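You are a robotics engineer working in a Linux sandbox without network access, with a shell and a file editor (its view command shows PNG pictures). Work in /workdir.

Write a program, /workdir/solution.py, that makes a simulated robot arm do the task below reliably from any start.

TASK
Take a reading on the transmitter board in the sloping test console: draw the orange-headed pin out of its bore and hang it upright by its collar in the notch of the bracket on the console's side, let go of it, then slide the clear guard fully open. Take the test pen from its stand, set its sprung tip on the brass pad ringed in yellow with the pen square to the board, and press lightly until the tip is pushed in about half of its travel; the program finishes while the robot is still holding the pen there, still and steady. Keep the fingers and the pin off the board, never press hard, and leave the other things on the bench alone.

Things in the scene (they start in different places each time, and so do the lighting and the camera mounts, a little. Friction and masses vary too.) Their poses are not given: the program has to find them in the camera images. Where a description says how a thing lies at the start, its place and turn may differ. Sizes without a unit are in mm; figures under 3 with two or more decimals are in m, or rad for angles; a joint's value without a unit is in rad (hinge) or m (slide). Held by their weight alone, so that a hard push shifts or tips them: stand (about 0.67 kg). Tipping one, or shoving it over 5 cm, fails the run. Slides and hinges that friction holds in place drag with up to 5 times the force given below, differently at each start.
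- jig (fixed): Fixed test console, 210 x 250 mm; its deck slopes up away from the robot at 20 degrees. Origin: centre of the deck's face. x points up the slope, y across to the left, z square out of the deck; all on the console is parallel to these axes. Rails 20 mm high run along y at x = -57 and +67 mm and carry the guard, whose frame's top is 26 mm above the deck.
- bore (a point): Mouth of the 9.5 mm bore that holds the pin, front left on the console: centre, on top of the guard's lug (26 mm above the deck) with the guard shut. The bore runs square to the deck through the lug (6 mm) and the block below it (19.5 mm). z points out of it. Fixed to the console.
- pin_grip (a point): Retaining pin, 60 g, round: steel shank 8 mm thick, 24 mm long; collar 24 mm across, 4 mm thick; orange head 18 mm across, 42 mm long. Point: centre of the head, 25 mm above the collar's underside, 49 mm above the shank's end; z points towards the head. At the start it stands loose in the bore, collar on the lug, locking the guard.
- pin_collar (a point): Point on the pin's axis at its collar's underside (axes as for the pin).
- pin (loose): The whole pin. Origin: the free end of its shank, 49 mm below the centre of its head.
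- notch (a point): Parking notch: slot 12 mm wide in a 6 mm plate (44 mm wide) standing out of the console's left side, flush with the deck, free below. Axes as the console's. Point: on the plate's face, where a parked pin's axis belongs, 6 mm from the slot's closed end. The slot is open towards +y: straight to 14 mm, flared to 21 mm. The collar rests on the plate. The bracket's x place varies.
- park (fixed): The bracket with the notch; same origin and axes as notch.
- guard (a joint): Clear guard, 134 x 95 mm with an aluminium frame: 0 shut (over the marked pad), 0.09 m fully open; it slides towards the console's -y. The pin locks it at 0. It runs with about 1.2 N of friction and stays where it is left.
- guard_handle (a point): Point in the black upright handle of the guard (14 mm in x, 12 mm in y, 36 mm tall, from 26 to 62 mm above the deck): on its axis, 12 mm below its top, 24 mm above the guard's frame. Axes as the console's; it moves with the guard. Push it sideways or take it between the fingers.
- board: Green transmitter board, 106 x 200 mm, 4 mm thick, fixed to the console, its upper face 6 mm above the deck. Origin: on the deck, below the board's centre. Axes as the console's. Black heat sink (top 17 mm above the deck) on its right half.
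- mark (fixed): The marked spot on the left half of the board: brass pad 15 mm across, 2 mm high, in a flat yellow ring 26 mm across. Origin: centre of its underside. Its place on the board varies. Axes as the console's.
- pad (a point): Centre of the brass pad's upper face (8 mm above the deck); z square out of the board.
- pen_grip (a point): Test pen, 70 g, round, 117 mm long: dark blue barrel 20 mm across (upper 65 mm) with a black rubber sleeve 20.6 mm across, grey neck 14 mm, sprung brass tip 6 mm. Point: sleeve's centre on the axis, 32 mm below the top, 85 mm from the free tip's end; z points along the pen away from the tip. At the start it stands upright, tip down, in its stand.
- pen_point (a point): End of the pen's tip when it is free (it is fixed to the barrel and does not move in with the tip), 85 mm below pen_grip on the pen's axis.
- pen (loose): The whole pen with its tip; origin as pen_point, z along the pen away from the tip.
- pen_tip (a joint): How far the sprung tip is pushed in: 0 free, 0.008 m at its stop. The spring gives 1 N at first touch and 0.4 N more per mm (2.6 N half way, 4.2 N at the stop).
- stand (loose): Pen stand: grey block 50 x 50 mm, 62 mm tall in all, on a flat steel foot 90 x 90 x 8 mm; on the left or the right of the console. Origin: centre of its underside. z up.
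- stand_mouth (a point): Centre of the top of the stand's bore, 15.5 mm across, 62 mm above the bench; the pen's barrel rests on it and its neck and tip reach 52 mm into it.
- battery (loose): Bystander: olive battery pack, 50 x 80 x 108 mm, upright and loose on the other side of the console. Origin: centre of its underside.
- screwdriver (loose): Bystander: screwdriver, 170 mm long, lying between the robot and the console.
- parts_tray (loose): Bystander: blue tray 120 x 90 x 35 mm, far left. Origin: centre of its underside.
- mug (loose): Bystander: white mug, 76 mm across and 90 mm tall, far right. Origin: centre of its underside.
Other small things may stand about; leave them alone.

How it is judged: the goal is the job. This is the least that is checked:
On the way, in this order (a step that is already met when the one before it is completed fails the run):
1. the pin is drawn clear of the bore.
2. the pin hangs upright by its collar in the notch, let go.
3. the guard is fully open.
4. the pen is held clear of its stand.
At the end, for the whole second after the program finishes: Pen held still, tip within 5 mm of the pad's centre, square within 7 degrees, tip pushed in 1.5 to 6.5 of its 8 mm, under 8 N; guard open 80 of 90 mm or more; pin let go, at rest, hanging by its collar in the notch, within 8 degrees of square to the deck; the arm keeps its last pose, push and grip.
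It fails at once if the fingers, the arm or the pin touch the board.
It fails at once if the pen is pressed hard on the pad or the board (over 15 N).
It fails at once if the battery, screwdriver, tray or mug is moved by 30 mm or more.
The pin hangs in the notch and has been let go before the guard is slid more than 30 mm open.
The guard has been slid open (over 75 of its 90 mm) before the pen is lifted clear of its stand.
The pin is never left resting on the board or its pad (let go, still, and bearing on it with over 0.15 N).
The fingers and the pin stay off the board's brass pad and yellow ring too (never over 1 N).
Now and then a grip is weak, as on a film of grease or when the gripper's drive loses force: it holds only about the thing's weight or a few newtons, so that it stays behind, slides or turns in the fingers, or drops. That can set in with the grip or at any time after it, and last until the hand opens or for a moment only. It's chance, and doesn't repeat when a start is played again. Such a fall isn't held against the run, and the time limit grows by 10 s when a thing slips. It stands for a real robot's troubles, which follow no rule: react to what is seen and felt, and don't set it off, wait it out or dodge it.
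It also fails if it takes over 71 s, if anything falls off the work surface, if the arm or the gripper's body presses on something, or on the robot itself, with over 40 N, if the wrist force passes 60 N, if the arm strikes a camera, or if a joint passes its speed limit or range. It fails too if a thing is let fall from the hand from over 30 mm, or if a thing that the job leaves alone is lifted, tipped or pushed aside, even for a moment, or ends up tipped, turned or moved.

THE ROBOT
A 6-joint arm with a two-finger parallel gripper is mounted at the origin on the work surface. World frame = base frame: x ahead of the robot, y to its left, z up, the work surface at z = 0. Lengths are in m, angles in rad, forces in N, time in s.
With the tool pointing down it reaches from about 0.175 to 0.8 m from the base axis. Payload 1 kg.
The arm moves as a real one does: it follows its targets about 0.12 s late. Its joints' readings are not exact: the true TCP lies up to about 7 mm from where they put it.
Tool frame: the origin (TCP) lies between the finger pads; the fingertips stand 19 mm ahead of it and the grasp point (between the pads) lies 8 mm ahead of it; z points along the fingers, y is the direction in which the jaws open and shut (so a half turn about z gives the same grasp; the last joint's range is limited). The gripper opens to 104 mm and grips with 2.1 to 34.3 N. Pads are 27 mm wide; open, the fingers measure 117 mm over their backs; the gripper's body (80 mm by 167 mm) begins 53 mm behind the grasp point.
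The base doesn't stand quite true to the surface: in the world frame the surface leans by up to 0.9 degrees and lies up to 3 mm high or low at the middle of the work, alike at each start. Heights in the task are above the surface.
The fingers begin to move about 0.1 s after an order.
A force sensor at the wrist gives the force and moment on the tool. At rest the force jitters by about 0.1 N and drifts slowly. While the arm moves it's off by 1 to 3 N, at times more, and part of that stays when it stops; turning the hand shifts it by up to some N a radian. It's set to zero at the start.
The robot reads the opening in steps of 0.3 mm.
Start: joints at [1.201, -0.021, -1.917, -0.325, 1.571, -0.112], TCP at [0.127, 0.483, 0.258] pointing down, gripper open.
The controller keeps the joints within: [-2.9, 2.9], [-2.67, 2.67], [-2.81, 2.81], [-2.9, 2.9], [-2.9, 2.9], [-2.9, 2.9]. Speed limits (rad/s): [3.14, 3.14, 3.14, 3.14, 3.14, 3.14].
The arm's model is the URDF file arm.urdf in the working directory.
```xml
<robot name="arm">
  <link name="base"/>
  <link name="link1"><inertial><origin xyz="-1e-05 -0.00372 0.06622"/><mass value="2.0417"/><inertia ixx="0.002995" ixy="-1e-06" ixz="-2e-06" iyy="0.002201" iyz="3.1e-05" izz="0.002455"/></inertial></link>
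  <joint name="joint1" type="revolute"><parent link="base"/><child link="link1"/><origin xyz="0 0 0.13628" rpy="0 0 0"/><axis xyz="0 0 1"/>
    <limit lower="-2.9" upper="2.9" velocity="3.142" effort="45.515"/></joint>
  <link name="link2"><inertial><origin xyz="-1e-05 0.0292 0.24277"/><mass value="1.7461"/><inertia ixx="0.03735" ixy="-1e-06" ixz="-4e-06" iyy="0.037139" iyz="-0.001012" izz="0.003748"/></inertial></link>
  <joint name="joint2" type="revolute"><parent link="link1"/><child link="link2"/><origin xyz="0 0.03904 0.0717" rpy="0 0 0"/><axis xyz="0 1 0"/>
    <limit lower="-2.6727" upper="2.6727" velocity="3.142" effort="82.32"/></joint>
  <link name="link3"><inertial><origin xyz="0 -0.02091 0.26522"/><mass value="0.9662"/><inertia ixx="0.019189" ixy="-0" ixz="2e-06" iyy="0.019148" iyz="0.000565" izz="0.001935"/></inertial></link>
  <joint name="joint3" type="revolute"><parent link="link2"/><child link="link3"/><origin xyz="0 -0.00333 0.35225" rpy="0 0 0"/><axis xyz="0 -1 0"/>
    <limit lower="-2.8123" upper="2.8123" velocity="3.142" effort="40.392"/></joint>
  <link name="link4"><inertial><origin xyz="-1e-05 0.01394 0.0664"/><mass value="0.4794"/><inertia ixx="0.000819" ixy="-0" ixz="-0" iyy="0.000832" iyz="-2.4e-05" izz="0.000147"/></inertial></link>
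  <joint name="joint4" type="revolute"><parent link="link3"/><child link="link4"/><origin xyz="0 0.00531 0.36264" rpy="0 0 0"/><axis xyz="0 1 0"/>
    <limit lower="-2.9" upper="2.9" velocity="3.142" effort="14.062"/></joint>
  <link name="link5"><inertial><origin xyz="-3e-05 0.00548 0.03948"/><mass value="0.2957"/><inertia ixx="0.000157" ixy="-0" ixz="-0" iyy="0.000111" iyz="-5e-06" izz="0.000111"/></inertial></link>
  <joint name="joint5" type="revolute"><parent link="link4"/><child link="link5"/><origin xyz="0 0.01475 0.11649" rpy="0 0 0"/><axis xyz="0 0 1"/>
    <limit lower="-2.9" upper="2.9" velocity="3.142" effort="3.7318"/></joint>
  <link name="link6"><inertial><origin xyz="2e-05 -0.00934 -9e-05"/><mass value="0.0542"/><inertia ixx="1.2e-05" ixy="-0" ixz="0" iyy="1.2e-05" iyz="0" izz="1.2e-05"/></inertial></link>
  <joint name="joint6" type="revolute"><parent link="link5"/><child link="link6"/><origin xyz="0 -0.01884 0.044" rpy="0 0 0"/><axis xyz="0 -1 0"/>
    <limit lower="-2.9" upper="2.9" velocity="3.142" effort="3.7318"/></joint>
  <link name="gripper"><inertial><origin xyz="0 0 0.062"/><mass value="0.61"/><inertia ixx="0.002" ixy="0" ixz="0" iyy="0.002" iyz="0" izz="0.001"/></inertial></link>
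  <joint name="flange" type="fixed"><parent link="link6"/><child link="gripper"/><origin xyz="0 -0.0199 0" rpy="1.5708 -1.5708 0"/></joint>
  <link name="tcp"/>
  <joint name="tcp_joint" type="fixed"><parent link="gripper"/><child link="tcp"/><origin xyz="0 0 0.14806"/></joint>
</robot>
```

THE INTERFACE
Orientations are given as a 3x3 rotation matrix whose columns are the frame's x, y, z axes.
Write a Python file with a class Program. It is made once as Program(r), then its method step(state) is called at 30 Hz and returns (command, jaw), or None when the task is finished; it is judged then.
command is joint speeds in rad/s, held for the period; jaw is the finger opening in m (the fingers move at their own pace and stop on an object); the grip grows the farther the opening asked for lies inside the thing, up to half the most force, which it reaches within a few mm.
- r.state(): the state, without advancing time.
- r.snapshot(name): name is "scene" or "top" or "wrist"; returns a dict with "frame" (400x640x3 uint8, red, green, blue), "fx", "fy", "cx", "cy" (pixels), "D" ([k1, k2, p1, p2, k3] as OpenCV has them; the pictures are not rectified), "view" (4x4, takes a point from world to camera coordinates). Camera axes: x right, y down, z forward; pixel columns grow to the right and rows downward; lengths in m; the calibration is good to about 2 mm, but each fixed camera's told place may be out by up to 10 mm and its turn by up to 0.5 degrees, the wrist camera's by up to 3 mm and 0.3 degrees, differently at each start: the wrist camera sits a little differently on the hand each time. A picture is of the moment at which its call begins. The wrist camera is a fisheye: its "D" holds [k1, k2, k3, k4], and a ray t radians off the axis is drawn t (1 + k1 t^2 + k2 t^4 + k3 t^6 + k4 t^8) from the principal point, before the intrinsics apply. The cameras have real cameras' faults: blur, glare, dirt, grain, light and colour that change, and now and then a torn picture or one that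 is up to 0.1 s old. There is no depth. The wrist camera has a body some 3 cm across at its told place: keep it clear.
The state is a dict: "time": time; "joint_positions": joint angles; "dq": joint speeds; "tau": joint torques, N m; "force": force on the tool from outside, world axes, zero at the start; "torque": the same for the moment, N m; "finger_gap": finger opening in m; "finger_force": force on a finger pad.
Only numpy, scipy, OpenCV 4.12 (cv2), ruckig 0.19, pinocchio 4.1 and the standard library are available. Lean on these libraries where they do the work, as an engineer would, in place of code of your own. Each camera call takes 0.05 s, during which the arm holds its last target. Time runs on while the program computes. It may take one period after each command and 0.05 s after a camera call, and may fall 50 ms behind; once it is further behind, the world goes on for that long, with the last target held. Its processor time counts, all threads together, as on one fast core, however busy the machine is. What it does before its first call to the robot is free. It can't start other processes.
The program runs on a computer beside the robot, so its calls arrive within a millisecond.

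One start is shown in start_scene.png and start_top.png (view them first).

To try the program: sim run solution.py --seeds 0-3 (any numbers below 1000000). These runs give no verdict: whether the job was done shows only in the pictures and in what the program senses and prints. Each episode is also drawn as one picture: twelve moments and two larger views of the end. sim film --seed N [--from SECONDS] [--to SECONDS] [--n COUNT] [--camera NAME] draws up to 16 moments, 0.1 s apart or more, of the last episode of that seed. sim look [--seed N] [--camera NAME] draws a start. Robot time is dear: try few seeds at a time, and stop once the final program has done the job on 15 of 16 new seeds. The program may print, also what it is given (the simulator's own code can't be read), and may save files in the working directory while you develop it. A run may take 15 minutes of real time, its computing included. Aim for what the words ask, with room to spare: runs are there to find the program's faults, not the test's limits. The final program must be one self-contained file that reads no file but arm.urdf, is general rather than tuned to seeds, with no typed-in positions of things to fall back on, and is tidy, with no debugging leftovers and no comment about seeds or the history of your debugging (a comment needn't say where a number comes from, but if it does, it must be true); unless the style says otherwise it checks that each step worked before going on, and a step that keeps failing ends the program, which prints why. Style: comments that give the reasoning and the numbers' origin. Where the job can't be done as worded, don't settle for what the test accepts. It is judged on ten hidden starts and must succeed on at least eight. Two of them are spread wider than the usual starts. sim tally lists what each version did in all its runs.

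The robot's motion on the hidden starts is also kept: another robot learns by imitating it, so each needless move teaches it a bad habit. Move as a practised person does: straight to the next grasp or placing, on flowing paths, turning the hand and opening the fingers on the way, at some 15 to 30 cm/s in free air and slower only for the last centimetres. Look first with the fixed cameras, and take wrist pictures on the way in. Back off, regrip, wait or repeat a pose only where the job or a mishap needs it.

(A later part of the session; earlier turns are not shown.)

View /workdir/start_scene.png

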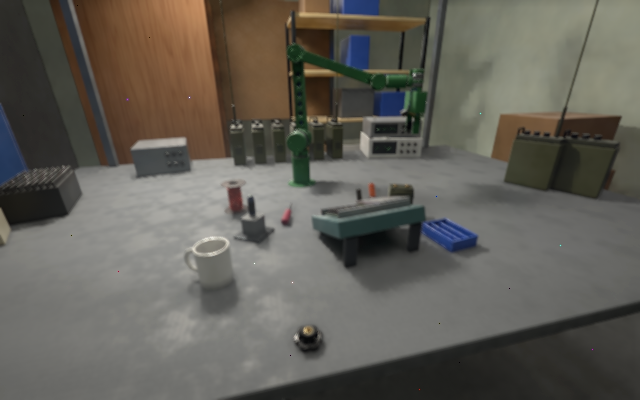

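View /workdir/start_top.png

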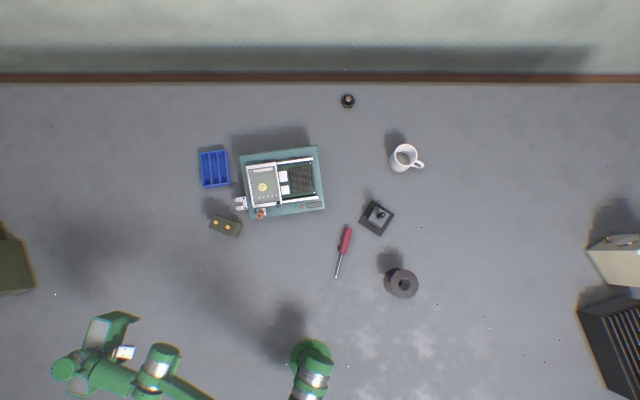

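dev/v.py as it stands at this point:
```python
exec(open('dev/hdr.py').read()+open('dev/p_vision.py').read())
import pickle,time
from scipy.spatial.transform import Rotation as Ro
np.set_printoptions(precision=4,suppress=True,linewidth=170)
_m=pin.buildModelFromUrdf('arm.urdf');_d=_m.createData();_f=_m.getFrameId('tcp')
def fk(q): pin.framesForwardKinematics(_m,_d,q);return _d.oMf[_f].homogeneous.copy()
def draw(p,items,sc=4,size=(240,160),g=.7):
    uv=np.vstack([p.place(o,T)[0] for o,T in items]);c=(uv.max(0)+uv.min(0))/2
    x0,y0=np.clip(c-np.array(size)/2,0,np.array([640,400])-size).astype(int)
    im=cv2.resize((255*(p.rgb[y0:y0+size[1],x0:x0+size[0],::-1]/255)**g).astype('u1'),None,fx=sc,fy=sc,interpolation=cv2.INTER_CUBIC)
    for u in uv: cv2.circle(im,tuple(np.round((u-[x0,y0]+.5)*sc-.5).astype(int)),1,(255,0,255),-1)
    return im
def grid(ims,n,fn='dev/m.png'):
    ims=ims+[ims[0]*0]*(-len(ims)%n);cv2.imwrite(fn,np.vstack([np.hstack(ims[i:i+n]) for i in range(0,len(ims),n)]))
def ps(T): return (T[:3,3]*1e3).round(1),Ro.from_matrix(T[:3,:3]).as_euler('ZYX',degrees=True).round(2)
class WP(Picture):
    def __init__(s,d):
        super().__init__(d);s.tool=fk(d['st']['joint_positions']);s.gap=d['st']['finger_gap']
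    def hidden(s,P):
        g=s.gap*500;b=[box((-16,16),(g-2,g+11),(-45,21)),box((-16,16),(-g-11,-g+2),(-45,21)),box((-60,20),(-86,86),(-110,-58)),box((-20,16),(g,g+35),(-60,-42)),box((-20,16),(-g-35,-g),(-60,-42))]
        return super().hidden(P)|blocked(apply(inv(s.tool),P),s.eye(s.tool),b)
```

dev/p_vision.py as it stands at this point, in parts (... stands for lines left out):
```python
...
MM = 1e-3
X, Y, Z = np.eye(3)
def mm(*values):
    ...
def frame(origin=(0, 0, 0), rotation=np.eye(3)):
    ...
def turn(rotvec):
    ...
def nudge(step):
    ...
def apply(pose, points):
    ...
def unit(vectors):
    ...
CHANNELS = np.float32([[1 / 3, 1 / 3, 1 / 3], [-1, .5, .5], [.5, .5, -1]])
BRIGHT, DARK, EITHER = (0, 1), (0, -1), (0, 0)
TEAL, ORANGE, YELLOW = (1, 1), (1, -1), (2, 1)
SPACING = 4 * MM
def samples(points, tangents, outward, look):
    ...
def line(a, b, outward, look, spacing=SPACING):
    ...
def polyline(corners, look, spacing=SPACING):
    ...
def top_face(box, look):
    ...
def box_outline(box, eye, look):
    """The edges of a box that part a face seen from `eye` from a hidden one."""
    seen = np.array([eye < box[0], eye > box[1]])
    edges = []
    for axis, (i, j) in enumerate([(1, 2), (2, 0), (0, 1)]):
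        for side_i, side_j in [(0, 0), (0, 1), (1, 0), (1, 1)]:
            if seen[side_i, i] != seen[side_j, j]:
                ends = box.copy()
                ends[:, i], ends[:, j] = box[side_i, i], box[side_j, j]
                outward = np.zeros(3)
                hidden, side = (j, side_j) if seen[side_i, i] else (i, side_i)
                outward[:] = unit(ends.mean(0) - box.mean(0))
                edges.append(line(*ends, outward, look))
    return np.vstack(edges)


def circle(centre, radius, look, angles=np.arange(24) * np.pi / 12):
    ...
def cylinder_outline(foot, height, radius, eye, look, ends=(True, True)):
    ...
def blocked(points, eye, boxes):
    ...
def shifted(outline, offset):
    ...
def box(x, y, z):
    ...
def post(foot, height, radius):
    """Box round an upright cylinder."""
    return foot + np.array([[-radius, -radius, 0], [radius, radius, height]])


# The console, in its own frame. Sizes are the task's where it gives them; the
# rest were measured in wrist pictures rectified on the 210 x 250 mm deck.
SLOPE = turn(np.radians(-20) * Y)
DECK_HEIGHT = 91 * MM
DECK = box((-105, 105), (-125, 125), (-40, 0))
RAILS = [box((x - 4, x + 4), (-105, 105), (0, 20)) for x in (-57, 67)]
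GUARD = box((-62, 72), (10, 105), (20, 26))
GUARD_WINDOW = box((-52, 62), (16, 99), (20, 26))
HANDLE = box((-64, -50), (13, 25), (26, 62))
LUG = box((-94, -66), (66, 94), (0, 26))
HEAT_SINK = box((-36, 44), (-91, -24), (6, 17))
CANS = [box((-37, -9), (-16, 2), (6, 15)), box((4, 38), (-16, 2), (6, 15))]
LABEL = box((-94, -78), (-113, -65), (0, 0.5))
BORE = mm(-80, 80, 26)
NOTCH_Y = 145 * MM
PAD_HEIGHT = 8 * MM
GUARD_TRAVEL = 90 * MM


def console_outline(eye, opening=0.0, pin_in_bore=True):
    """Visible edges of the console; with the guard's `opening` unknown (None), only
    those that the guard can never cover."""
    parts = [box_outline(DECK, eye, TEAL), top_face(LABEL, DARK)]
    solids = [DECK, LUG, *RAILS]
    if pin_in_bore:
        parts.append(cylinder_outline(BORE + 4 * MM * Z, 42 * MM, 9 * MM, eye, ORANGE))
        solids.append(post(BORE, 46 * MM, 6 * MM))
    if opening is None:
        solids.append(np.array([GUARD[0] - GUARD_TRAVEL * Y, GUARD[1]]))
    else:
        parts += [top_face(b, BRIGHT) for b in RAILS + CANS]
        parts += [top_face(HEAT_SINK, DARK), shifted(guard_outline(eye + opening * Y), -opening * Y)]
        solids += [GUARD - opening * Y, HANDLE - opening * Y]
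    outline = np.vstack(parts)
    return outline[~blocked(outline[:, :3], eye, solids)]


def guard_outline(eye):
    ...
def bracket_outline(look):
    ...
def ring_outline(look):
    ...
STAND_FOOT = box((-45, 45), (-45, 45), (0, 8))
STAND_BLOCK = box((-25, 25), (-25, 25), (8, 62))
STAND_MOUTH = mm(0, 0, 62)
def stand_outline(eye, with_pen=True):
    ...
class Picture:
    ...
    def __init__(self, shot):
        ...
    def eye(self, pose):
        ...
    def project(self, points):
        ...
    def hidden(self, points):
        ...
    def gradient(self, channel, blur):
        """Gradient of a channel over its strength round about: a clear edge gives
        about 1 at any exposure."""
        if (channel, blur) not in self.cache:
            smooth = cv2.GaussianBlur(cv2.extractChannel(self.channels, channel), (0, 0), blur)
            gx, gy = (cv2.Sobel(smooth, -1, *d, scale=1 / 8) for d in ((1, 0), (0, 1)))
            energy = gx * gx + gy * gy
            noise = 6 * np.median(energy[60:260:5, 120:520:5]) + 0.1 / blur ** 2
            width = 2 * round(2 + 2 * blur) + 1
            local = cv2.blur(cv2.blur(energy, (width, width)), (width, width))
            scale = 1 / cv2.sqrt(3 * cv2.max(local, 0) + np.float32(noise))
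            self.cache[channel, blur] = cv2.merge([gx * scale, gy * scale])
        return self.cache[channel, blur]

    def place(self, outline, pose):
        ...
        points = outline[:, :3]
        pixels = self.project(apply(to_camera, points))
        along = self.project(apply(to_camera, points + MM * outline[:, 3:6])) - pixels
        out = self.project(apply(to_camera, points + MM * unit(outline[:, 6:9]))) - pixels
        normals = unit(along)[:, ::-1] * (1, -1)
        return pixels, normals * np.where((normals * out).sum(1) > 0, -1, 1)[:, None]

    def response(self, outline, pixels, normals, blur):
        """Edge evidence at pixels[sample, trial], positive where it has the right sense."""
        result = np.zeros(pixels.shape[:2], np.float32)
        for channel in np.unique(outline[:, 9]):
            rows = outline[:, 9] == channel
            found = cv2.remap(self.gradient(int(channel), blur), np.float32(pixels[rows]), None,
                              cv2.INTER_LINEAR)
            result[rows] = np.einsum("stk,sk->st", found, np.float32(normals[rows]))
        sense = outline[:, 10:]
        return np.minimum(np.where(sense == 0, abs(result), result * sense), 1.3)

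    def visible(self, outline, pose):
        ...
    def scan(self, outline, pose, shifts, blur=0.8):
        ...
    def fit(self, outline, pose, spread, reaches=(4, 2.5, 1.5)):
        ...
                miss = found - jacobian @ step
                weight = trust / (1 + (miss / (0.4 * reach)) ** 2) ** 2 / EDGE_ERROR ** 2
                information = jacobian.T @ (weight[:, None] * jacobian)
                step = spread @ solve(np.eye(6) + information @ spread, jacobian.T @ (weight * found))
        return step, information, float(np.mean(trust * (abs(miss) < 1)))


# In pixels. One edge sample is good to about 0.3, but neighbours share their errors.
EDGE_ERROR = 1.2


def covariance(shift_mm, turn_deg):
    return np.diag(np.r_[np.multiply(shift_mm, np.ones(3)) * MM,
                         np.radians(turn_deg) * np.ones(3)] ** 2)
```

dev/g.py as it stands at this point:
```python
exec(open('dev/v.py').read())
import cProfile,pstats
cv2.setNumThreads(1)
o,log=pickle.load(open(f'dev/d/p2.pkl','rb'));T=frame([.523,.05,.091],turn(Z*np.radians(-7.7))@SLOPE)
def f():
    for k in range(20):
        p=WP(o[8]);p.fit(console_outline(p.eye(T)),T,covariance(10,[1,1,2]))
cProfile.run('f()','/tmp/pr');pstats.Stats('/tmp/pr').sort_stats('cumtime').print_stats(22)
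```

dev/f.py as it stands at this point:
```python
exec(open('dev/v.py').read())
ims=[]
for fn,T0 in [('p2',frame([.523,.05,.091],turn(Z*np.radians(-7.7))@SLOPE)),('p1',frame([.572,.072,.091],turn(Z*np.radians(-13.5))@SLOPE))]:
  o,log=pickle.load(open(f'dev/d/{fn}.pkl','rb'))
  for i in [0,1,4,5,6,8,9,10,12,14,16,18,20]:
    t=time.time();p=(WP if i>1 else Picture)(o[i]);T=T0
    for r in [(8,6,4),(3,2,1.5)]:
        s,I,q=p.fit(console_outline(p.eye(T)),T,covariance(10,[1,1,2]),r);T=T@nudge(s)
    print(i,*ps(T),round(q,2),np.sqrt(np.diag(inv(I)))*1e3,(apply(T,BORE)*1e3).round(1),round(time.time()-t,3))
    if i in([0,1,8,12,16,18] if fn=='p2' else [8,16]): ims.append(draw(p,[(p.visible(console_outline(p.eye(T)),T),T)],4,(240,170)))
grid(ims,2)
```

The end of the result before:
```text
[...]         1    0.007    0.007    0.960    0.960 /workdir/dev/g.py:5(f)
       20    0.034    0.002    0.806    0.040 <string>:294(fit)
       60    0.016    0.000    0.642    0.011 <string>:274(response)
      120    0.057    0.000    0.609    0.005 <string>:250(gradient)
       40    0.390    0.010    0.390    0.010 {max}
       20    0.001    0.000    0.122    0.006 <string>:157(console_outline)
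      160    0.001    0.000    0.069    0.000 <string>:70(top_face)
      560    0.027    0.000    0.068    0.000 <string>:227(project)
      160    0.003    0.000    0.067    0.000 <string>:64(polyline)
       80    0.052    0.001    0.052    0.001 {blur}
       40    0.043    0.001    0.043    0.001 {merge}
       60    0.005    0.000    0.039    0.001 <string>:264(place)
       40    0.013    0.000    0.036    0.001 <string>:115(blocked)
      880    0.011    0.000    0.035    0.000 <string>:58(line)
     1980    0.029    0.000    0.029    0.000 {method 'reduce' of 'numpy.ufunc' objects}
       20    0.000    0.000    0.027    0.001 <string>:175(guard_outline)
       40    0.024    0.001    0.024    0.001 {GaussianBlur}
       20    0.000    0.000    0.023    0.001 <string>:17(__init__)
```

```bash
cd /workdir; python - <<'E'
s=open('dev/p_vision.py').read()
s=s.replace("""            local = cv2.blur(cv2.blur(energy, (width, width)), (width, width))
            scale = 1 / cv2.sqrt(3 * cv2.max(local, 0) + np.float32(noise))
            self.cache[channel, blur] = cv2.merge([gx * scale, gy * scale])""","""            local = cv2.blur(cv2.blur(energy, (width, width)), (width, width))
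            scale = 1 / np.sqrt(3 * local + np.float32(noise))
            self.cache[channel, blur] = gx * scale, gy * scale""")
s=s.replace("""    def response(self, outline, pixels, normals, blur):
        \"\"\"Edge evidence at pixels[sample, trial], positive where it has the right sense.\"\"\"
""","""    def slope(self, channel, blur, pixels, normals):
        \"\"\"Gradient at pixels[sample, trial] along each sample's normal.\"\"\"
        pixels, normals = np.float32(pixels), np.float32(normals)
        gx, gy = (cv2.remap(g, pixels, None, cv2.INTER_LINEAR) for g in self.gradient(channel, blur))
        return gx * normals[:, :1] + gy * normals[:, 1:]

    def response(self, outline, pixels, normals, blur):
        \"\"\"Edge evidence, positive where it has the sense that the outline expects.\"\"\"
""")
s=s.replace("""            found = cv2.remap(self.gradient(int(channel), blur), np.float32(pixels[rows]), None,
                              cv2.INTER_LINEAR)
            result[rows] = np.einsum("stk,sk->st", found, np.float32(normals[rows]))
""","""            result[rows] = self.slope(int(channel), blur, pixels[rows], normals[rows])
""")
a=s.index("    def fit(");b=s.index("# In pixels. One edge")
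s=s[:a]+'''    def nearest_edges(self, outline, pixels, normals, reach):
        """Distance along each normal to the best edge within `reach` pixels, how far it is
        to be trusted (0..1), and on which side it is brighter."""
        offsets = np.arange(-reach - 0.5, reach + 0.6, 0.5)
        trials = pixels[:, None] + offsets[:, None] * normals[:, None]
        profile = self.response(outline, trials, normals, 0.8)
        left, peak, right = profile[:, :-2], profile[:, 1:-1], profile[:, 2:]
        merit = peak * (peak >= left) * (peak > right) * (1 - 0.4 * (offsets[1:-1] / reach) ** 2)
        best = np.arange(len(outline)), merit.argmax(1)
        vertex = (right - left)[best] / (2 * np.maximum((2 * peak - left - right)[best], 1e-3))
        trust = np.clip(peak[best] - 0.25, 0, 0.6) / 0.6 * (merit[best] > 0)
        brighter = self.slope(0, 0.8, trials[:, 1:-1][best][:, None], normals)[:, 0]
        return offsets[1:-1][best[1]] + 0.5 * np.clip(vertex, -1, 1), trust, np.tanh(3 * brighter)

    def fit(self, outline, pose, spread, reaches=(4, 2.5, 1.5)):
        """Pull an outline on to the nearest edges by robust Gauss-Newton steps.

        `spread` is the prior covariance of a step (see nudge) in the thing's own frame.
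        A seventh unknown takes up bloom, which moves every edge towards its dark side.
        Returns the step, its information matrix, and the share of the outline that
        lies on edges afterwards."""
        outline = self.visible(outline, pose)
        if len(outline) < 12:
            return np.zeros(6), np.zeros((6, 6)), 0.0
        spread = block_diag(spread, BLOOM ** 2)
        step = np.zeros(7)
        for reach in reaches:
            now = pose @ nudge(step[:6])
            pixels, normals = self.place(outline, now)
            found, trust, brighter = self.nearest_edges(outline, pixels, normals, reach)
            moved = self.project(np.array([apply(self.view @ now @ nudge(1e-4 * e), outline[:, :3])
                                           for e in np.eye(6)]))
            jacobian = np.c_[np.einsum("psk,sk->sp", moved - pixels, normals) / 1e-4, -brighter]
            found += jacobian[:, :6] @ step[:6]
            for _ in range(4):
                miss = found - jacobian @ step
                weight = trust / (1 + (miss / (0.45 * reach)) ** 2) ** 2 / EDGE_ERROR ** 2
                info = jacobian.T @ (weight[:, None] * jacobian)
                step = spread @ solve(np.eye(7) + info @ spread, jacobian.T @ (weight * found))
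        info = info[:6, :6] - np.outer(info[6, :6], info[6, :6]) / (info[6, 6] + BLOOM ** -2)
        return step[:6], info, float(np.mean(trust * (abs(miss) < 1)))


'''+s[b:]
s=s.replace("EDGE_ERROR = 1.2\n","EDGE_ERROR = 1.2\nBLOOM = 0.5\n")
s=s.replace("""                outward = np.zeros(3)
                hidden, side = (j, side_j) if seen[side_i, i] else (i, side_i)
                outward[:] = unit(ends.mean(0) - box.mean(0))
                edges.append(line(*ends, outward, look))""","""                edges.append(line(*ends, ends.mean(0) - box.mean(0), look))""").replace("for axis, (i, j) in enumerate([(1, 2), (2, 0), (0, 1)]):","for i, j in [(1, 2), (2, 0), (0, 1)]:")
open('dev/p_vision.py','w').write(s)
E
echo "from scipy.linalg import block_diag
cv2.setNumThreads(1)" >> dev/hdr.py
cat > dev/g.py <<'E'
exec(open('dev/v.py').read())
o,log=pickle.load(open(f'dev/d/p2.pkl','rb'));T0=frame([.523,.05,.092],turn(Z*np.radians(-7.7))@SLOPE)
V=[]
for i in [6,8,10,12,14,16,18,20,23,25]:
    p=WP(o[i]);T=T0
    for r in [(6,4),(3,2,1.5)]:
        s,I,q=p.fit(console_outline(p.eye(T)),T,covariance(10,[1,1,2]),r);T=T@nudge(s)
    V.append((p,T));print(i,*ps(T),q)
BOARD=box((-48,58),(-100,100),(2,6))
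sol=[DECK,LUG,*RAILS,GUARD,HANDLE,HEAT_SINK,*CANS]
for nm,b,look in [('deck',DECK,TEAL),('r0',RAILS[0],BRIGHT),('r1',RAILS[1],BRIGHT),('G',GUARD,BRIGHT),('W',GUARD_WINDOW,DARK),('H',HANDLE,DARK),('lug',LUG,BRIGHT),('hs',HEAT_SINK,DARK),('c0',CANS[0],BRIGHT),('c1',CANS[1],BRIGHT),('lab',LABEL,DARK),('board',BOARD,YELLOW)]:
    ol=top_face(b,look)
    for ax,sg in [(0,-1),(0,1),(1,-1),(1,1)]:
        e=ol[unit(ol[:,6:9])[:,ax]*sg>.9];r=[]
        for p,T in V:
            ee=p.visible(e[~blocked(e[:,:3],p.eye(T),sol)],T)
            if len(ee)<2: r.append('   .  ');continue
            px,n=p.place(ee,T);f,tr,br=p.nearest_edges(ee,px,n,3)
            k=((p.place(shifted(ee,np.eye(3)[ax]*MM),T)[0]-px)*n).sum(1)
            r.append('%6.1f'%(b[(sg+1)//2,ax]*1e3+np.median((f/k)[tr>.6])) if (tr>.6).sum()>max(1,len(ee)*.3) else '   -  ')
        print('%5s %s %5.0f|'%(nm,'xy'[ax],b[(sg+1)//2,ax]*1e3),' '.join(r))
print([(p.eye(T)*1e3).round() for p,T in V])
for p,T in V:
    out=[]
    for ol,c in [(cylinder_outline(BORE+4*MM*Z,.042,.009,p.eye(T),ORANGE),BORE),(box_outline(HANDLE,p.eye(T),DARK),HANDLE.mean(0)),(shifted(bracket_outline(BRIGHT),mm(-12,145,0)),mm(-12,145,0)),(shifted(ring_outline(YELLOW),mm(17,44,8)),mm(17,44,8)),(circle(mm(-86,-48,3),.0045,ORANGE),mm(-86,-48,3))]:
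        s,I,q=p.fit(ol,T,covariance([3,3,0],0),(3,2,1.5));out.append('%s %.2f'%(((c+s[:3])[:2]*1e3).round(1),q))
    print(*out)
E
python dev/g.py
```

```text
6 [522.7  50.6  94.1] [ -7.65 -21.26  -0.16] 0.7977222888744595
8 [522.4  50.6  93.7] [ -7.63 -21.11  -0.24] 0.7819112863796776
10 [522.   50.4  93.6] [ -7.64 -21.08  -0.16] 0.7504897805736631
12 [521.7  49.8  93.3] [ -7.81 -21.18  -0.02] 0.6549118966104409
14 [522.1  49.7  92.8] [ -7.65 -21.59  -0.11] 0.7183992255286712
16 [522.6  50.2  92.9] [ -7.64 -21.17  -0.54] 0.7024657161749851
18 [521.1  53.5  93. ] [ -7.77 -20.57   0.26] 0.7117118748034494
20 [521.5  50.4  93.3] [ -7.88 -20.83  -0.18] 0.8045998937283513
23 [520.9  48.1  93. ] [ -7.82 -21.57  -0.45] 0.5851292350530084
25 [520.5  48.5  92.8] [ -8.13 -21.95  -0.58] 0.5197842659506433
 deck x  -105| -104.3 -104.1 -104.1 -104.2 -104.7 -104.4 -104.2 -104.5 -104.5 -104.6
 deck x   105|  104.4  104.3  104.4  104.6  105.0  104.4  104.4  104.4  104.8  104.9
 deck y  -125| -124.6 -124.6 -124.8 -125.0 -124.7 -125.1 -124.8 -124.7 -127.9 -128.5
 deck y   125|  124.5  124.7  124.3    -    124.3  126.0    -    124.6  118.7  122.7
   r0 x   -61|  -61.0  -61.1  -61.3  -61.4  -62.4  -60.9  -61.4  -61.2  -61.5  -62.0
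   r0 x   -53|  -53.0  -52.9  -53.0  -53.1  -53.1  -53.1  -53.1  -53.0  -52.0  -52.2
   r0 y  -105| -106.4    -   -106.9 -106.9 -107.3    -   -106.8 -106.8 -107.6 -107.8
   r0 y   105|    .      .      .      .      .    105.1    .      .      .      .  
   r1 x    63|   62.8   63.0   63.0   62.9   63.0   63.3   63.0   63.1   61.9   62.0
   r1 x    71|   71.1   71.2   71.2   71.3   70.9   70.9   71.2   71.1    -      -  
   r1 y  -105| -106.2    -   -107.1 -106.3 -107.3    -   -106.8 -106.4 -108.3 -109.5
   r1 y   105|    .      .      .      .      .    106.3    .      .      .      .  
    G x   -62|  -62.8  -62.8  -63.2  -63.3  -64.1  -63.2  -63.4  -63.1    -      -  
    G x    72|   73.0   73.2   73.5    -     73.3   73.7   73.7   72.9   73.0    -  
    G y    10|    9.8    9.6    9.6    8.9    9.8    9.1    9.6    9.7    4.5    5.8
    G y   105|  105.5  105.5  105.5  105.8  105.3  105.5  105.3  105.6  108.4  106.2
    W x   -52|  -51.9  -51.7  -51.7  -51.6  -51.1  -51.8  -51.6  -51.9    -      -  
    W x    62|   61.7   61.6   61.2   60.2   61.2   61.9   60.8   61.5    -      -  
    W y    16|   16.2   16.0   16.2   16.6    -     16.3    -     16.8    -      -  
    W y    99|   98.4   98.5   98.9   98.4   99.5   98.5   98.7   98.3    -      -  
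    H x   -64|  -64.0  -63.6  -63.9    -      .    -63.7  -64.4    -      -      -  
    H x   -50|    -    -47.2    -    -47.3    .    -46.4  -47.6  -50.9    -      -  
    H y    13|    -      -     14.7    -      .     15.6   14.6   15.2    -     26.8
    H y    25|   27.3    -     26.0    -      .      -      -     26.4   14.0   12.8
  lug x   -94|  -92.3    -      -      -      .      -      -    -91.6  -94.8  -94.4
  lug x   -66|  -66.1  -65.8  -65.9  -66.5  -65.4  -65.8    -    -66.4    -      -  
  lug y    66|   65.4   65.3   65.3   65.3    .     64.9   65.0   65.1    .      -  
  lug y    94|   93.9   94.2   94.0    -     91.5   94.4   94.5   94.2   95.4    -  
   hs x   -36|  -35.8  -35.4  -35.0  -34.6    -    -35.9    -    -38.0  -34.2  -34.2
   hs x    44|    -      -      -      -     47.4    -      -      -     46.6   46.0
   hs y   -91|  -93.0  -93.2  -91.9  -90.8  -95.5  -93.3  -92.1  -92.0  -89.6  -89.8
   hs y   -24|    -      -      -      -      -      -      -      -    -26.9  -28.7
   c0 x   -37|  -34.4  -34.0  -34.0  -34.2    .    -33.9  -34.7  -35.8  -34.4  -34.0
   c0 x    -9|   -7.1   -7.1   -7.2   -7.2    .     -7.1   -7.2   -8.3   -5.8   -6.2
   c0 y   -16|  -15.9  -15.3  -16.7  -18.1    .    -13.9  -17.2  -16.2  -24.8  -25.6
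   c0 y     2|    0.4    0.2   -0.6   -1.4    .      .      0.4    -      2.8    1.2
   c1 x     4|    6.0    6.1    6.0    5.9    7.1    6.4    5.4    5.4    6.0    6.0
   c1 x    38|   39.7   39.6   39.3   39.7   40.4   39.5   39.7   38.4   40.1   39.9
   c1 y   -16|  -16.6  -16.2  -17.2  -18.1  -16.8  -15.0  -17.2  -16.6  -24.1    -  
   c1 y     2|    1.8    1.6    0.7    -     -0.2    .      2.4    0.0    4.4    2.5
  lab x   -94|  -93.9  -93.7  -93.8  -93.7    .    -93.6  -93.5  -93.2  -93.9  -93.5
  lab x   -78|  -76.2  -75.6  -76.4  -76.0  -77.4  -76.0    -    -75.5  -75.5  -76.5
  lab y  -113| -115.8 -115.6 -116.1 -116.3 -116.9 -114.5 -115.7 -115.5 -116.6 -117.1
  lab y   -65|  -66.1  -66.0  -66.0  -66.2    .    -64.8  -65.8    .    -67.1  -67.4
board x   -48|  -47.2  -47.7  -47.7  -47.5  -48.7  -47.4  -48.0    -    -47.8  -48.3
board x    58|    -      -      -     57.8    -     61.5   61.6    -     56.0   57.6
board y  -100|  -99.9 -100.7 -100.5 -100.9 -100.7 -101.6 -100.7 -100.0 -103.7 -105.4
board y   100|    .      .      .      .      .      .      .      .      .      .  
[array([ 13.,  93., 307.]), array([ 11.,  94., 238.]), array([ 13.,  15., 226.]), array([ 16., -64., 226.]), array([ 95.,  16., 225.]), array([ 10., 162., 220.]), array([ -7., -30., 256.]), array([-70.,  61., 291.]), array([  92., -296.,  266.]), array([  65., -297.,  190.])]
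[-80.3  80. ] 0.88 [-57.2  19.7] 0.37 [-10.2 145. ] 0.97 [17.7 42.9] 1.00 [-85.4 -50.2] 1.00
[-80.5  79.8] 0.80 [-56.9  19.3] 0.52 [-10.4 145.1] 0.98 [17.6 42.8] 1.00 [-85.2 -49.9] 1.00
[-80.2  80.7] 0.88 [-57.3  20. ] 0.71 [-10.2 144.7] 0.91 [17.4 43.4] 1.00 [-85.5 -50.2] 1.00
[-80.   80.7] 0.86 [-57.3  21.1] 0.60 [-11.  144.4] 0.76 [15.9 42.3] 0.42 [-85.2 -50.7] 1.00
[-80.  80.] 0.00 [-57.  19.] 0.00 [-10.5 144.8] 0.74 [17.  43.1] 0.96 [-86. -48.] 0.00
[-80.  80.] 0.00 [-57.2  19.2] 0.66 [-10.4 146.1] 0.93 [17.7 42.9] 1.00 [-85.4 -49.7] 1.00
[-79.8  80.7] 0.94 [-57.5  18.8] 0.50 [-10.7 144.9] 0.74 [14.6 44.5] 0.47 [-85.3 -50.3] 1.00
[-80.2  80. ] 0.92 [-58.   17.9] 0.17 [-10.7 145.1] 1.00 [17.7 43. ] 1.00 [-86. -48.] 0.00
[-80.4  81.3] 0.94 [-58.3  19.1] 0.68 [-12.7 144.2] 0.34 [16.9 43.7] 0.29 [-86.1 -50.2] 0.92
[-80.   80.2] 0.68 [-58.9  17.9] 0.46 [-11.7 146. ] 0.07 [17.1 44. ] 0.00 [-86.2 -50. ] 0.79
```

```bash
cd /workdir; python - <<'E'
s=open('dev/p_vision.py').read()
for a,b in [("DECK_HEIGHT = 91","DECK_HEIGHT = 92"),("(x + 4), (-105, 105)",""),("(x - 4, x + 4), (-105, 105)","(x - 4, x + 4), (-106, 106)"),("(13, 25), (26, 62)","(14, 26), (26, 62)"),("LUG = box((-94, -66)","LUG = box((-93, -66)"),
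("box((-36, 44), (-91, -24), (6, 17))","box((-35, 47), (-93, -27), (6, 17))"),("[box((-37, -9), (-16, 2), (6, 15)), box((4, 38), (-16, 2), (6, 15))]","[box((-34, -7.7), (-16, 0), (6, 12)), box((6.3, 39.6), (-16.5, 1), (6, 12))]"),
("box((-94, -78), (-113, -65), (0, 0.5))","box((-94, -76), (-116, -66), (0, 0.5))\nRED_LAMP = mm(-85.3, -50, 3)"),
("top_face(LABEL, DARK)]","top_face(LABEL, DARK),\n             circle(RED_LAMP, 4.5 * MM, ORANGE, np.arange(8) * np.pi / 4)]"),
("top_face(HEAT_SINK, DARK), ","box_outline(HEAT_SINK, eye, DARK),\n                  ")]:
    s=s.replace(a,b)
open('dev/p_vision.py','w').write(s)
E
cat > dev/h.py <<'E'
exec(open('dev/v.py').read())
from scipy.optimize import least_squares
for fn,T0 in [('p2',frame([.523,.05,.092],turn(Z*np.radians(-7.7))@SLOPE)),('p1',frame([.569,.08,.092],turn(Z*np.radians(-15.8))@SLOPE))]:
  o,log=pickle.load(open(f'dev/d/{fn}.pkl','rb'));V=[]
  for i in [6,8,10,12,14,16,18,20,23,25]:
    p=WP(o[i]);T=T0
    for r in [(6,4),(3,2,1.5)]:
        s,I,q=p.fit(console_outline(p.eye(T)),T,covariance(6,[1,1,2]),r);T=T@nudge(s)
    V.append((p,T,I));print(i,*ps(T),round(q,2),(apply(T,BORE)*1e3).round(1))
  def res(v):
    r=[v[:3]/.003,v[3:6]/.003]
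    for p,T,I in V[:8]:
        D=inv(T0@nudge(v[6:]))@p.tool@nudge(v[:6])@inv(p.tool)@T
        r.append(np.linalg.cholesky(inv(inv(I)+covariance(.3,.1))).T@np.r_[D[:3,3],pin.log3(D[:3,:3])])
    return np.concatenate(r)
  r=least_squares(res,np.zeros(12),x_scale=1e-3);print(r.x[:6]*1e3,np.sqrt(np.diag(inv(r.jac.T@r.jac)))[:6]*1e3,r.cost)
  ims=[]
  for i in (2,23,8,12):
    p=WP(o[i]);f=(o[i]['frame']/2+o[i+(i>2)]['frame']/2)
    row=[]
    for sg in(-1,1):
        u=p.project(apply(p.view@p.tool,np.array([0,sg*p.gap/2,.019])));x0=int(u[0])-22+sg*8;y0=215
        im=cv2.resize((255*(f[y0:y0+70,x0:x0+44,::-1]/255)**.5).astype('u1'),None,fx=10,fy=10,interpolation=cv2.INTER_CUBIC)
        for x in range(x0,x0+44):
            if x%5==0:
                cv2.putText(im,str(x),((x-x0)*10-8,10),0,.35,(0,0,255))
                for y in range(y0,y0+70,5): cv2.circle(im,((x-x0)*10+5,(y-y0)*10+5),1,(0,0,255),-1);cv2.putText(im,str(y),(0,(y-y0)*10+8),0,.35,(0,0,255))
        ims.append(im)
  if fn=='p2':grid(ims,4)
E
python dev/h.py
```

View /workdir/dev/m.png

```text
6 [522.6  50.5  94.1] [ -7.68 -21.28  -0.11] 0.84 [450.1 141.1  89.2]
8 [522.3  50.6  93.8] [ -7.63 -21.11  -0.18] 0.85 [449.8 141.1  89. ]
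10 [522.   50.5  93.5] [ -7.65 -21.21  -0.13] 0.8 [449.5 141.   88.6]
12 [521.6  49.7  93.3] [ -7.81 -21.2   -0.02] 0.72 [449.3 140.4  88.6]
14 [522.   49.6  93.2] [ -7.69 -21.28  -0.28] 0.77 [449.7 140.3  88. ]
16 [522.5  50.2  93. ] [ -7.66 -21.22  -0.49] 0.77 [450.2 140.9  87.6]
18 [521.1  53.7  92.9] [ -7.76 -20.72   0.16] 0.76 [448.5 144.2  89.1]
20 [521.6  50.4  93.1] [ -7.87 -20.9   -0.15] 0.83 [449.4 141.2  88.7]
23 [520.7  48.   93.4] [ -7.9  -21.74  -0.16] 0.58 [448.6 138.8  87.7]
25 [520.3  48.3  93. ] [ -8.22 -22.12  -0.26] 0.55 [448.8 139.6  86.7]
[ 1.067  -2.4232  1.4697  1.1198 -1.4491  3.3887] [0.3241 0.31   0.7969 1.3694 1.7832 1.4126] 12.727998077996869
6 [568.9  81.   94.5] [-15.82 -22.05   0.93] 0.45 [509.4 180.5  89.8]
8 [568.9  80.5  93.2] [-16.03 -21.65   0.46] 0.48 [510.1 180.4  88.4]
10 [567.9  80.5  94. ] [-15.84 -21.5    0.51] 0.46 [508.6 180.2  89.5]
12 [567.8  79.6  93.9] [-16.37 -21.18   1.11] 0.35 [509.1 179.7  90.7]
14 [568.5  79.4  93.8] [-16.39 -20.65   0.77] 0.51 [510.  179.6  90.9]
16 [569.4  78.5  89.9] [-15.96 -21.3    0.07] 0.42 [510.6 178.5  85.1]
18 [570.4  83.3  95. ] [-16.   -20.49   1.87] 0.49 [510.6 182.7  93.8]
20 [567.4  79.7  92.2] [-16.27 -20.17  -0.54] 0.56 [509.4 180.2  88.3]
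23 [566.4  77.3  97.3] [-16.3  -21.07   2.65] 0.37 [506.6 176.8  96.3]
25 [566.2  78.8  94.4] [-15.76 -20.96  -0.03] 0.38 [507.1 178.7  90. ]
[ 2.3208 -1.5101  2.5897 -2.8097  2.2117  4.8265] [0.3517 0.3525 0.6398 1.6719 1.9999 1.4099] 54.43155680337193
```

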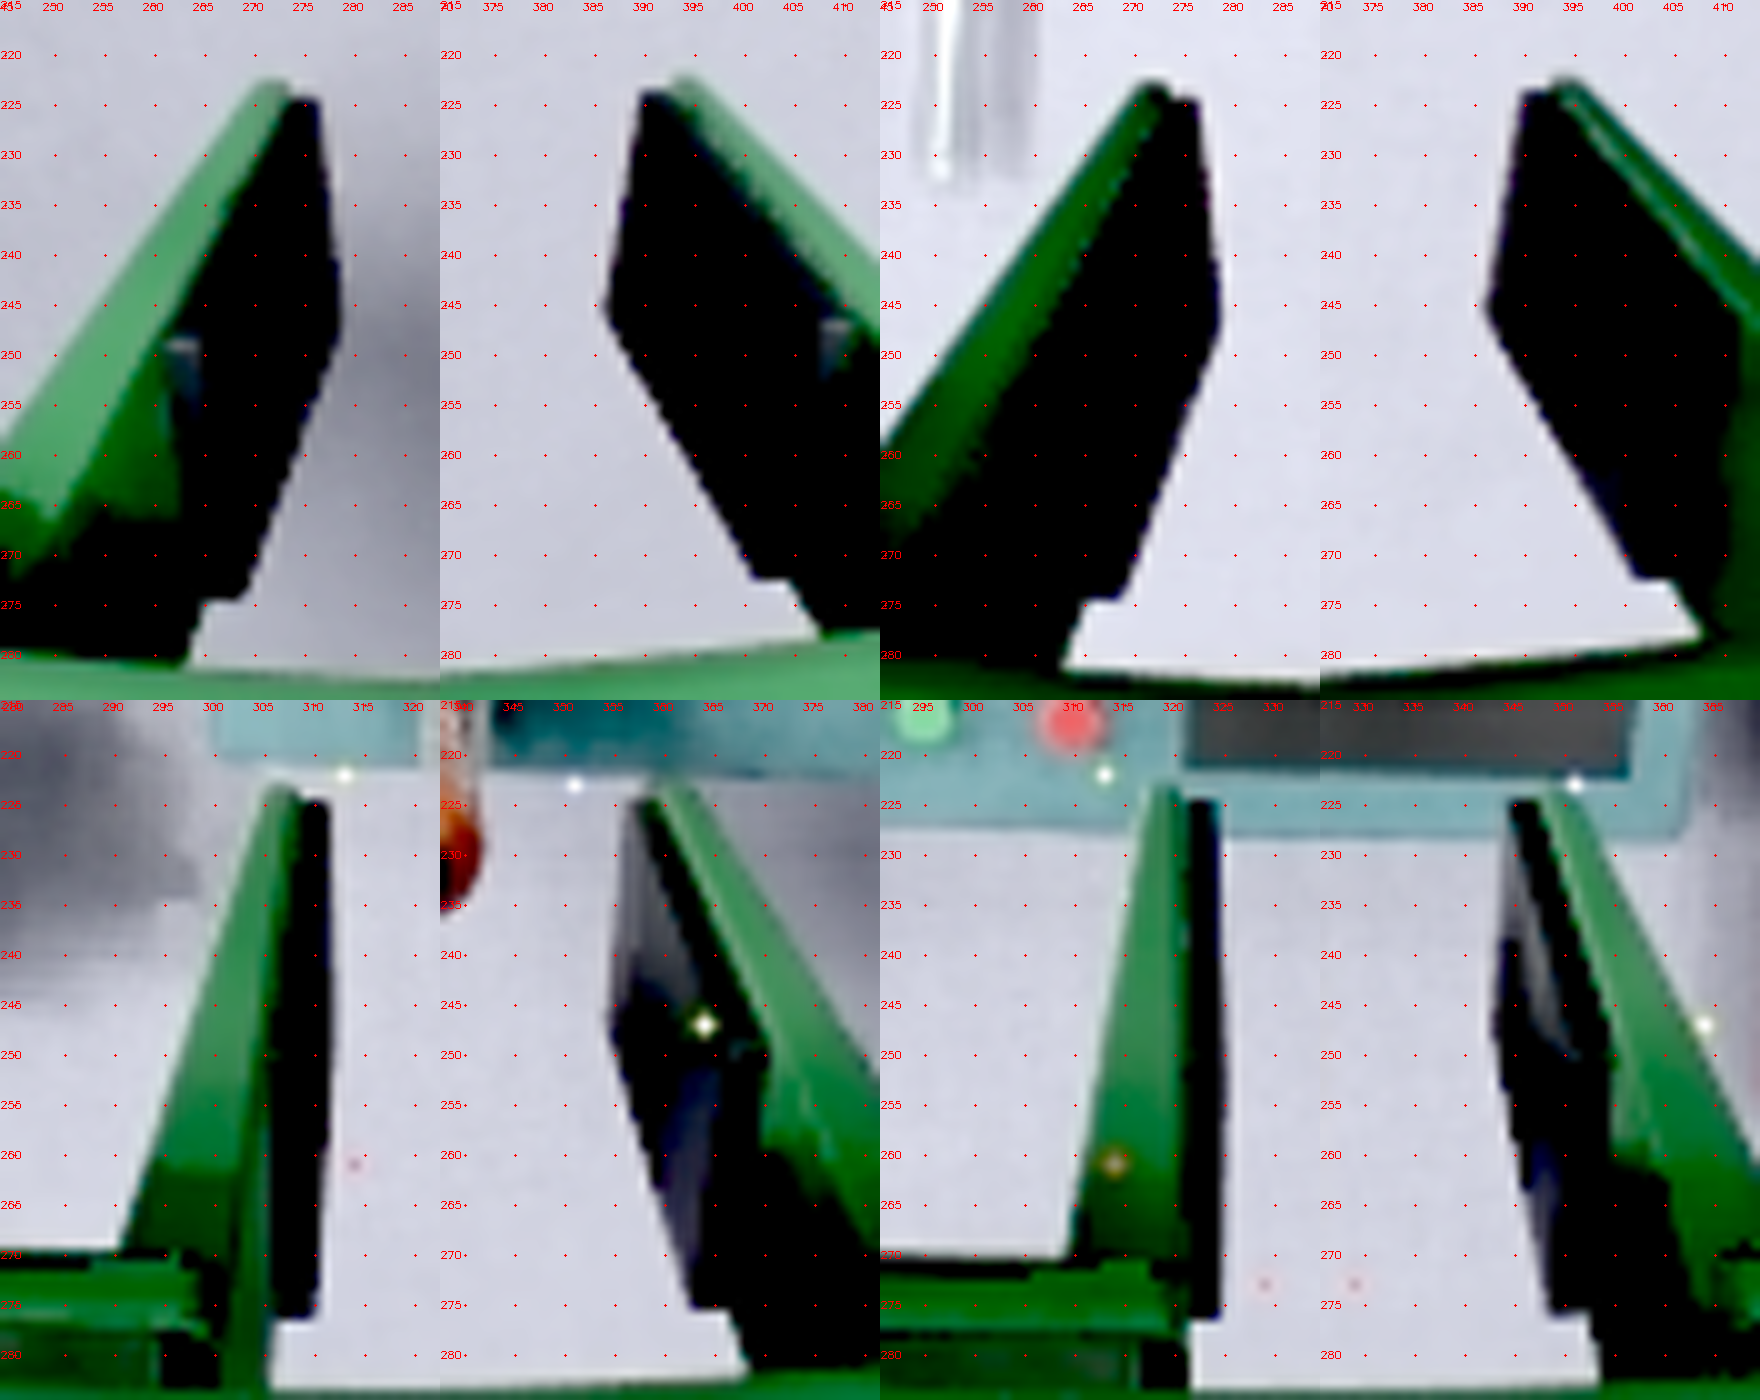

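```bash
cd /workdir; cat > dev/i.py <<'E'
exec(open('dev/v.py').read())
from scipy.optimize import least_squares
o,log=pickle.load(open(f'dev/d/p2.pkl','rb'));p=WP(o[2]);V=p.view@p.tool
# name: list of (gap, side, u, v)
obs={'near':[(103.8,-1,276.5,224.2),(103.8,1,389.6,223.4),(40.1,-1,311.5,224.4),(40.1,1,356.3,224.2),(18,-1,324.2,224.5),(18,1,344.3,224.3)],
'far':[(103.8,-1,278.8,247),(103.8,1,386,245.7),(40.1,-1,312.1,248),(40.1,1,354.4,247.3),(18,1,342.7,247.5)],
'base':[(103.8,-1,269,274.4),(103.8,1,401,272.4),(40.1,-1,310.3,276.2),(40.1,1,362.8,275.5),(18,-1,324.5,276.3),(18,1,348.4,275.9)],
'nbase':[(103.8,-1,264,248.4),(103.8,1,407.6,246.5)]}
E=nudge(np.array([1.067,-2.42,1.47,1.12,-1.45,3.39])*1e-3)
for nm,EE in [('told',np.eye(4)),('cal',E)]:
  for k,ob in obs.items():
    ob=np.array(ob)
    f=lambda v:np.r_[(p.project(apply(V@inv(EE),np.c_[ob[:,0]*0+v[0],v[1]+ob[:,1]*(ob[:,0]/2+v[3]),ob[:,0]*0+v[2]]*MM))-ob[:,2:]).ravel(),v[3]*.3]
    r=least_squares(f,[0,0,10,0]);print(nm,k,r.x,abs(r.fun).max())
print(p.eye(p.tool),apply(E,p.eye(p.tool)))
E
python dev/i.py
```

```text
told near [11.1193  2.344  16.3728  0.0211] 0.14488466211804507
told far [-12.9332   2.3023  15.571   -0.0615] 0.2927062656193584
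told base [-13.6217   2.2741 -23.3065   0.0493] 0.37201219765535143
told nbase [ 11.2232   2.0697 -23.6935  -0.    ] 0.04438101280933893
cal near [12.1453 -0.0702 17.8835  0.0201] 0.15236832387819277
cal far [-11.9393  -0.1951  17.0847  -0.0505] 0.24286446251403504
cal base [-12.5463  -0.1851 -21.8325   0.0475] 0.4902817497815022
cal nbase [ 12.3004  -0.3439 -22.1713  -0.    ] 0.2038781893490409
[ 0.0814 -0.0107 -0.128 ] [ 0.0827 -0.0127 -0.1265]
```

```bash
cd /workdir; cat > dev/j.py <<'E'
exec(open('dev/v.py').read())
from scipy.optimize import least_squares
o,log=pickle.load(open(f'dev/d/p2.pkl','rb'))
E=nudge(np.array([1.067,-2.42,1.47,1.12,-1.45,3.39])*1e-3)
P=[WP(o[i]) for i in (2,3,23,8,10,12,25)]
def mk(v,g):
    bx,b0,b1,cx,cz,cy=v;out=[]
    for s in(-1,1):
        f=lambda x,y,z:mm(x,s*(g*500+y),z)
        out.append([line(f(bx,b0,17),f(bx,b1,-34),s*Y,DARK,3e-3),line(f(cx,15,cz),f(cx,33,cz),X,DARK,2e-3),line(f(cx,cy,cz-1),f(cx,cy,cz-7),s*Y,DARK,2e-3)])
    return np.vstack(sum(out,[]))
v=np.array([13,6.5,10,14,-38,37.])
for it,reach in enumerate([6,5,4,3,2,2,2]):
    D=[]
    for p in P:
        T=p.tool@inv(E);ol=mk(v,p.gap);px,n=p.place(ol,T);f,tr,br=p.nearest_edges(ol,px,n,reach);D.append((p,T,px+f[:,None]*n,n,tr))
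    def res(w):
        r=[]
        for p,T,px,n,tr in D:
            ol=mk(w,p.gap)
            r.append(((p.place(ol,T)[0]-px)*n).sum(1)*tr)
        return np.r_[np.concatenate(r),(w[0]-13)*3]
    r=least_squares(res,v,loss='cauchy',f_scale=.5,diff_step=1e-5);v=r.x;print(v,np.median(abs(r.fun)))
grid([draw(p,[(mk(v,p.gap),p.tool@inv(E))],5,(280,80),.5) for p in P[2:6]],1)
p=P[0];T=p.tool@inv(E)
for uv,y in [((197,273),-83.5),((474,266.5),83.5)]:
    print(least_squares(lambda w:p.project(apply(p.view@T,mm(w[0],y,w[1])))-uv,[18,-60]).x)
E
python dev/j.py
```

View /workdir/dev/m.png

```text
[ 12.4553   6.3118   9.5296  10.4742 -31.8167  36.4499] 0.10122029304625535
[  12.4481    6.3043    9.5459 -143.6691  171.3344  259.5441] 0.06605477294139533
[  12.4463    6.3057    9.5462 -163.1974  188.975   289.476 ] 0.08189709978044903
[  12.4487    6.3055    9.5441 -249.6034  297.7568  406.9305] 0.06950386092037036
[  12.4479    6.306     9.5448 -226.4841  273.2349  377.6488] 0.060652763811572044
[  12.4487    6.3056    9.5438 -158.0627  184.7761  281.9168] 0.06161757097626614
[  12.4479    6.3059    9.5446 -172.8291  200.2465  300.9211] 0.07045988539631898
[ 16.3321 -58.9385]
[ 16.5856 -59.9133]
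```

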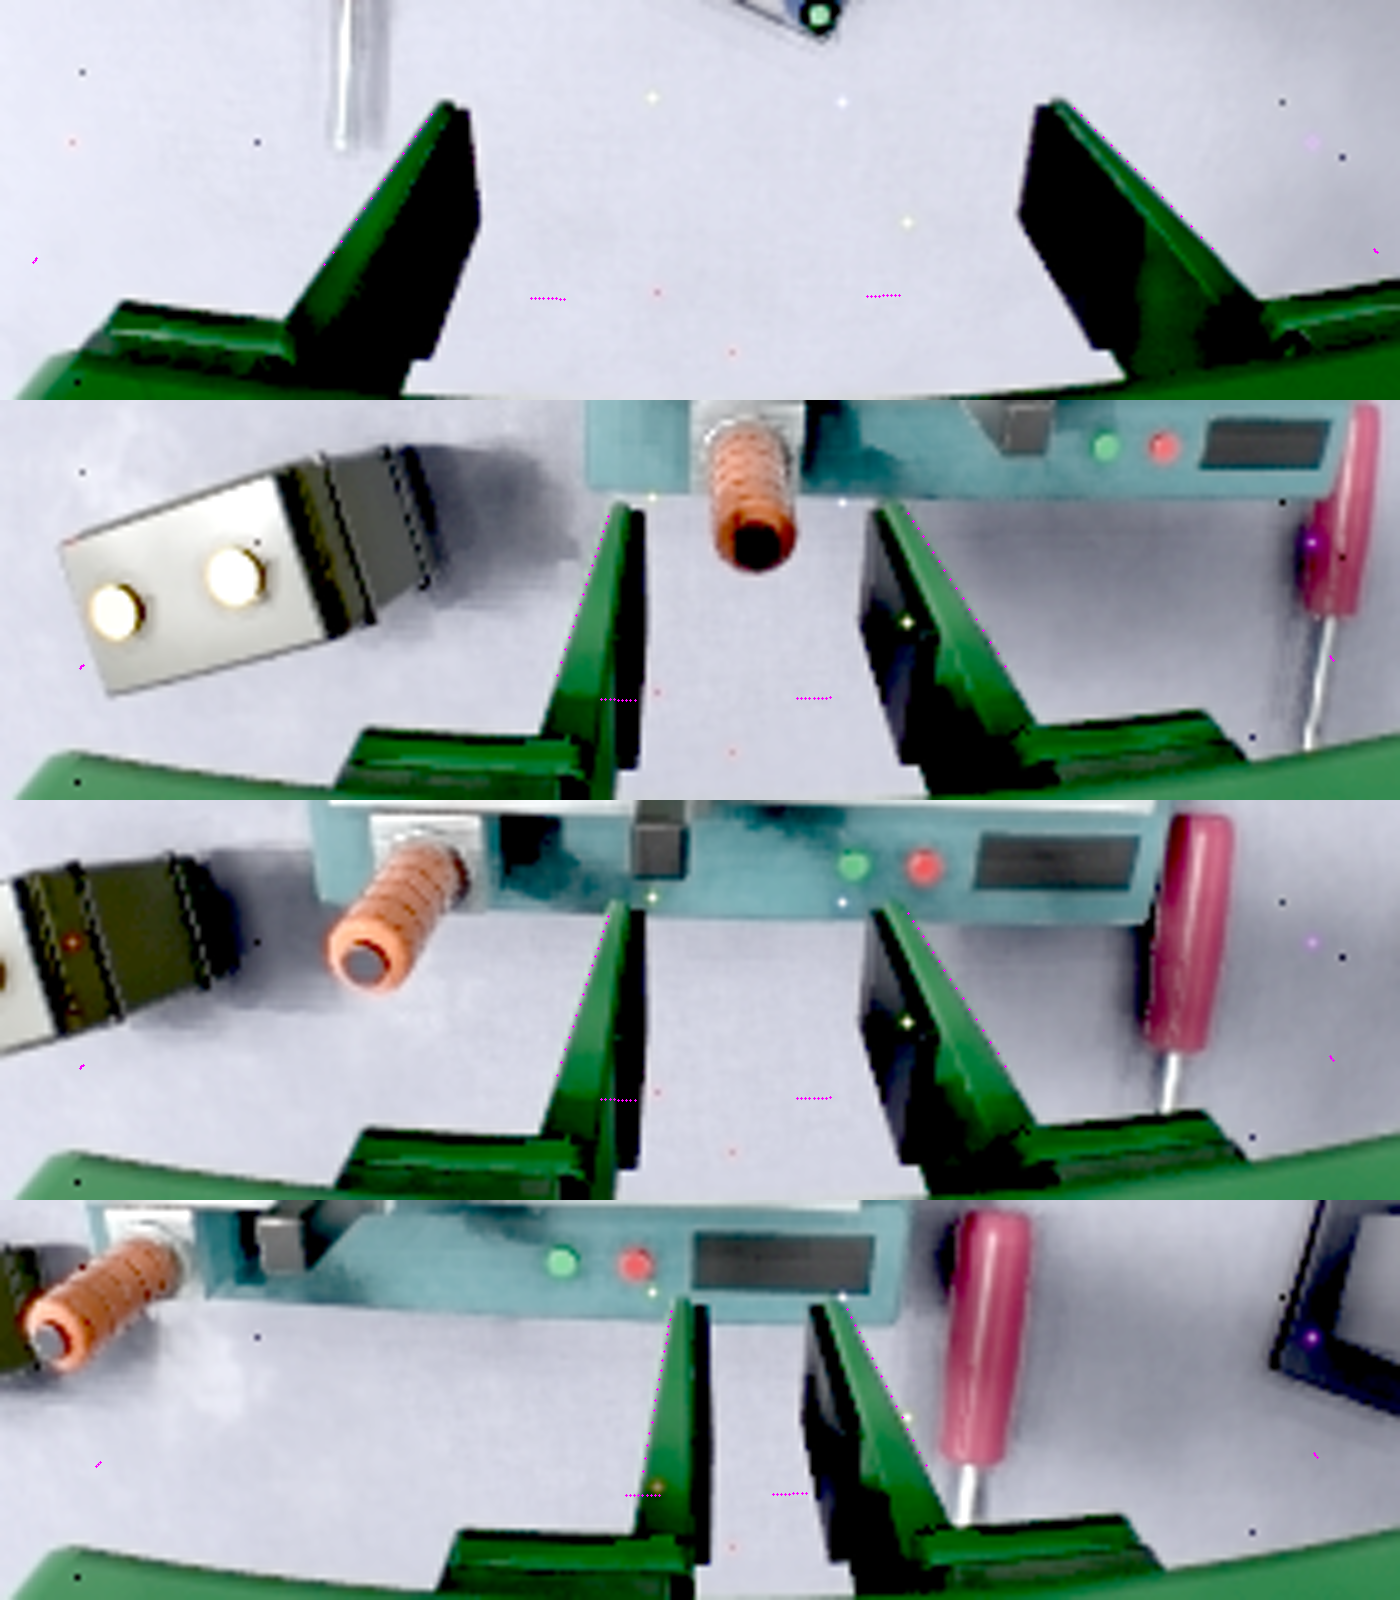

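```bash
cd /workdir; sed -i 's/v=np.array(\[13,6.5,10,14,-38,37.\])/v=np.array([12.5,6.3,9.5,13,-45,35.])/; s/(w\[0\]-13)\*3\]/(w[0]-12.5)*3,(w[3]-13)*.3]/; s/f(cx,33,cz)/f(cx,31,cz)/' dev/j.py; python dev/j.py
```

```text
[ 12.4461   6.3095   9.5413  16.8904 -49.0653  29.4272] 0.202883192032644
[ 12.4472   6.3043   9.545   16.8283 -48.9958  29.4138] 0.20088542433518639
[ 12.4469   6.3054   9.5447  16.8897 -49.0657  29.372 ] 0.19793898715225974
[ 12.4475   6.3065   9.5451  16.864  -49.0366  29.3844] 0.1990536544967466
[ 12.4484   6.3056   9.5443  16.8917 -49.0688  29.3633] 0.1996205483947993
[ 12.4482   6.3054   9.5448  16.8567 -49.026   29.3847] 0.20195248178017178
[ 12.4488   6.3065   9.543   16.8729 -49.0465  29.3782] 0.20255968939579852
[ 16.3321 -58.9385]
[ 16.5856 -59.9133]
```

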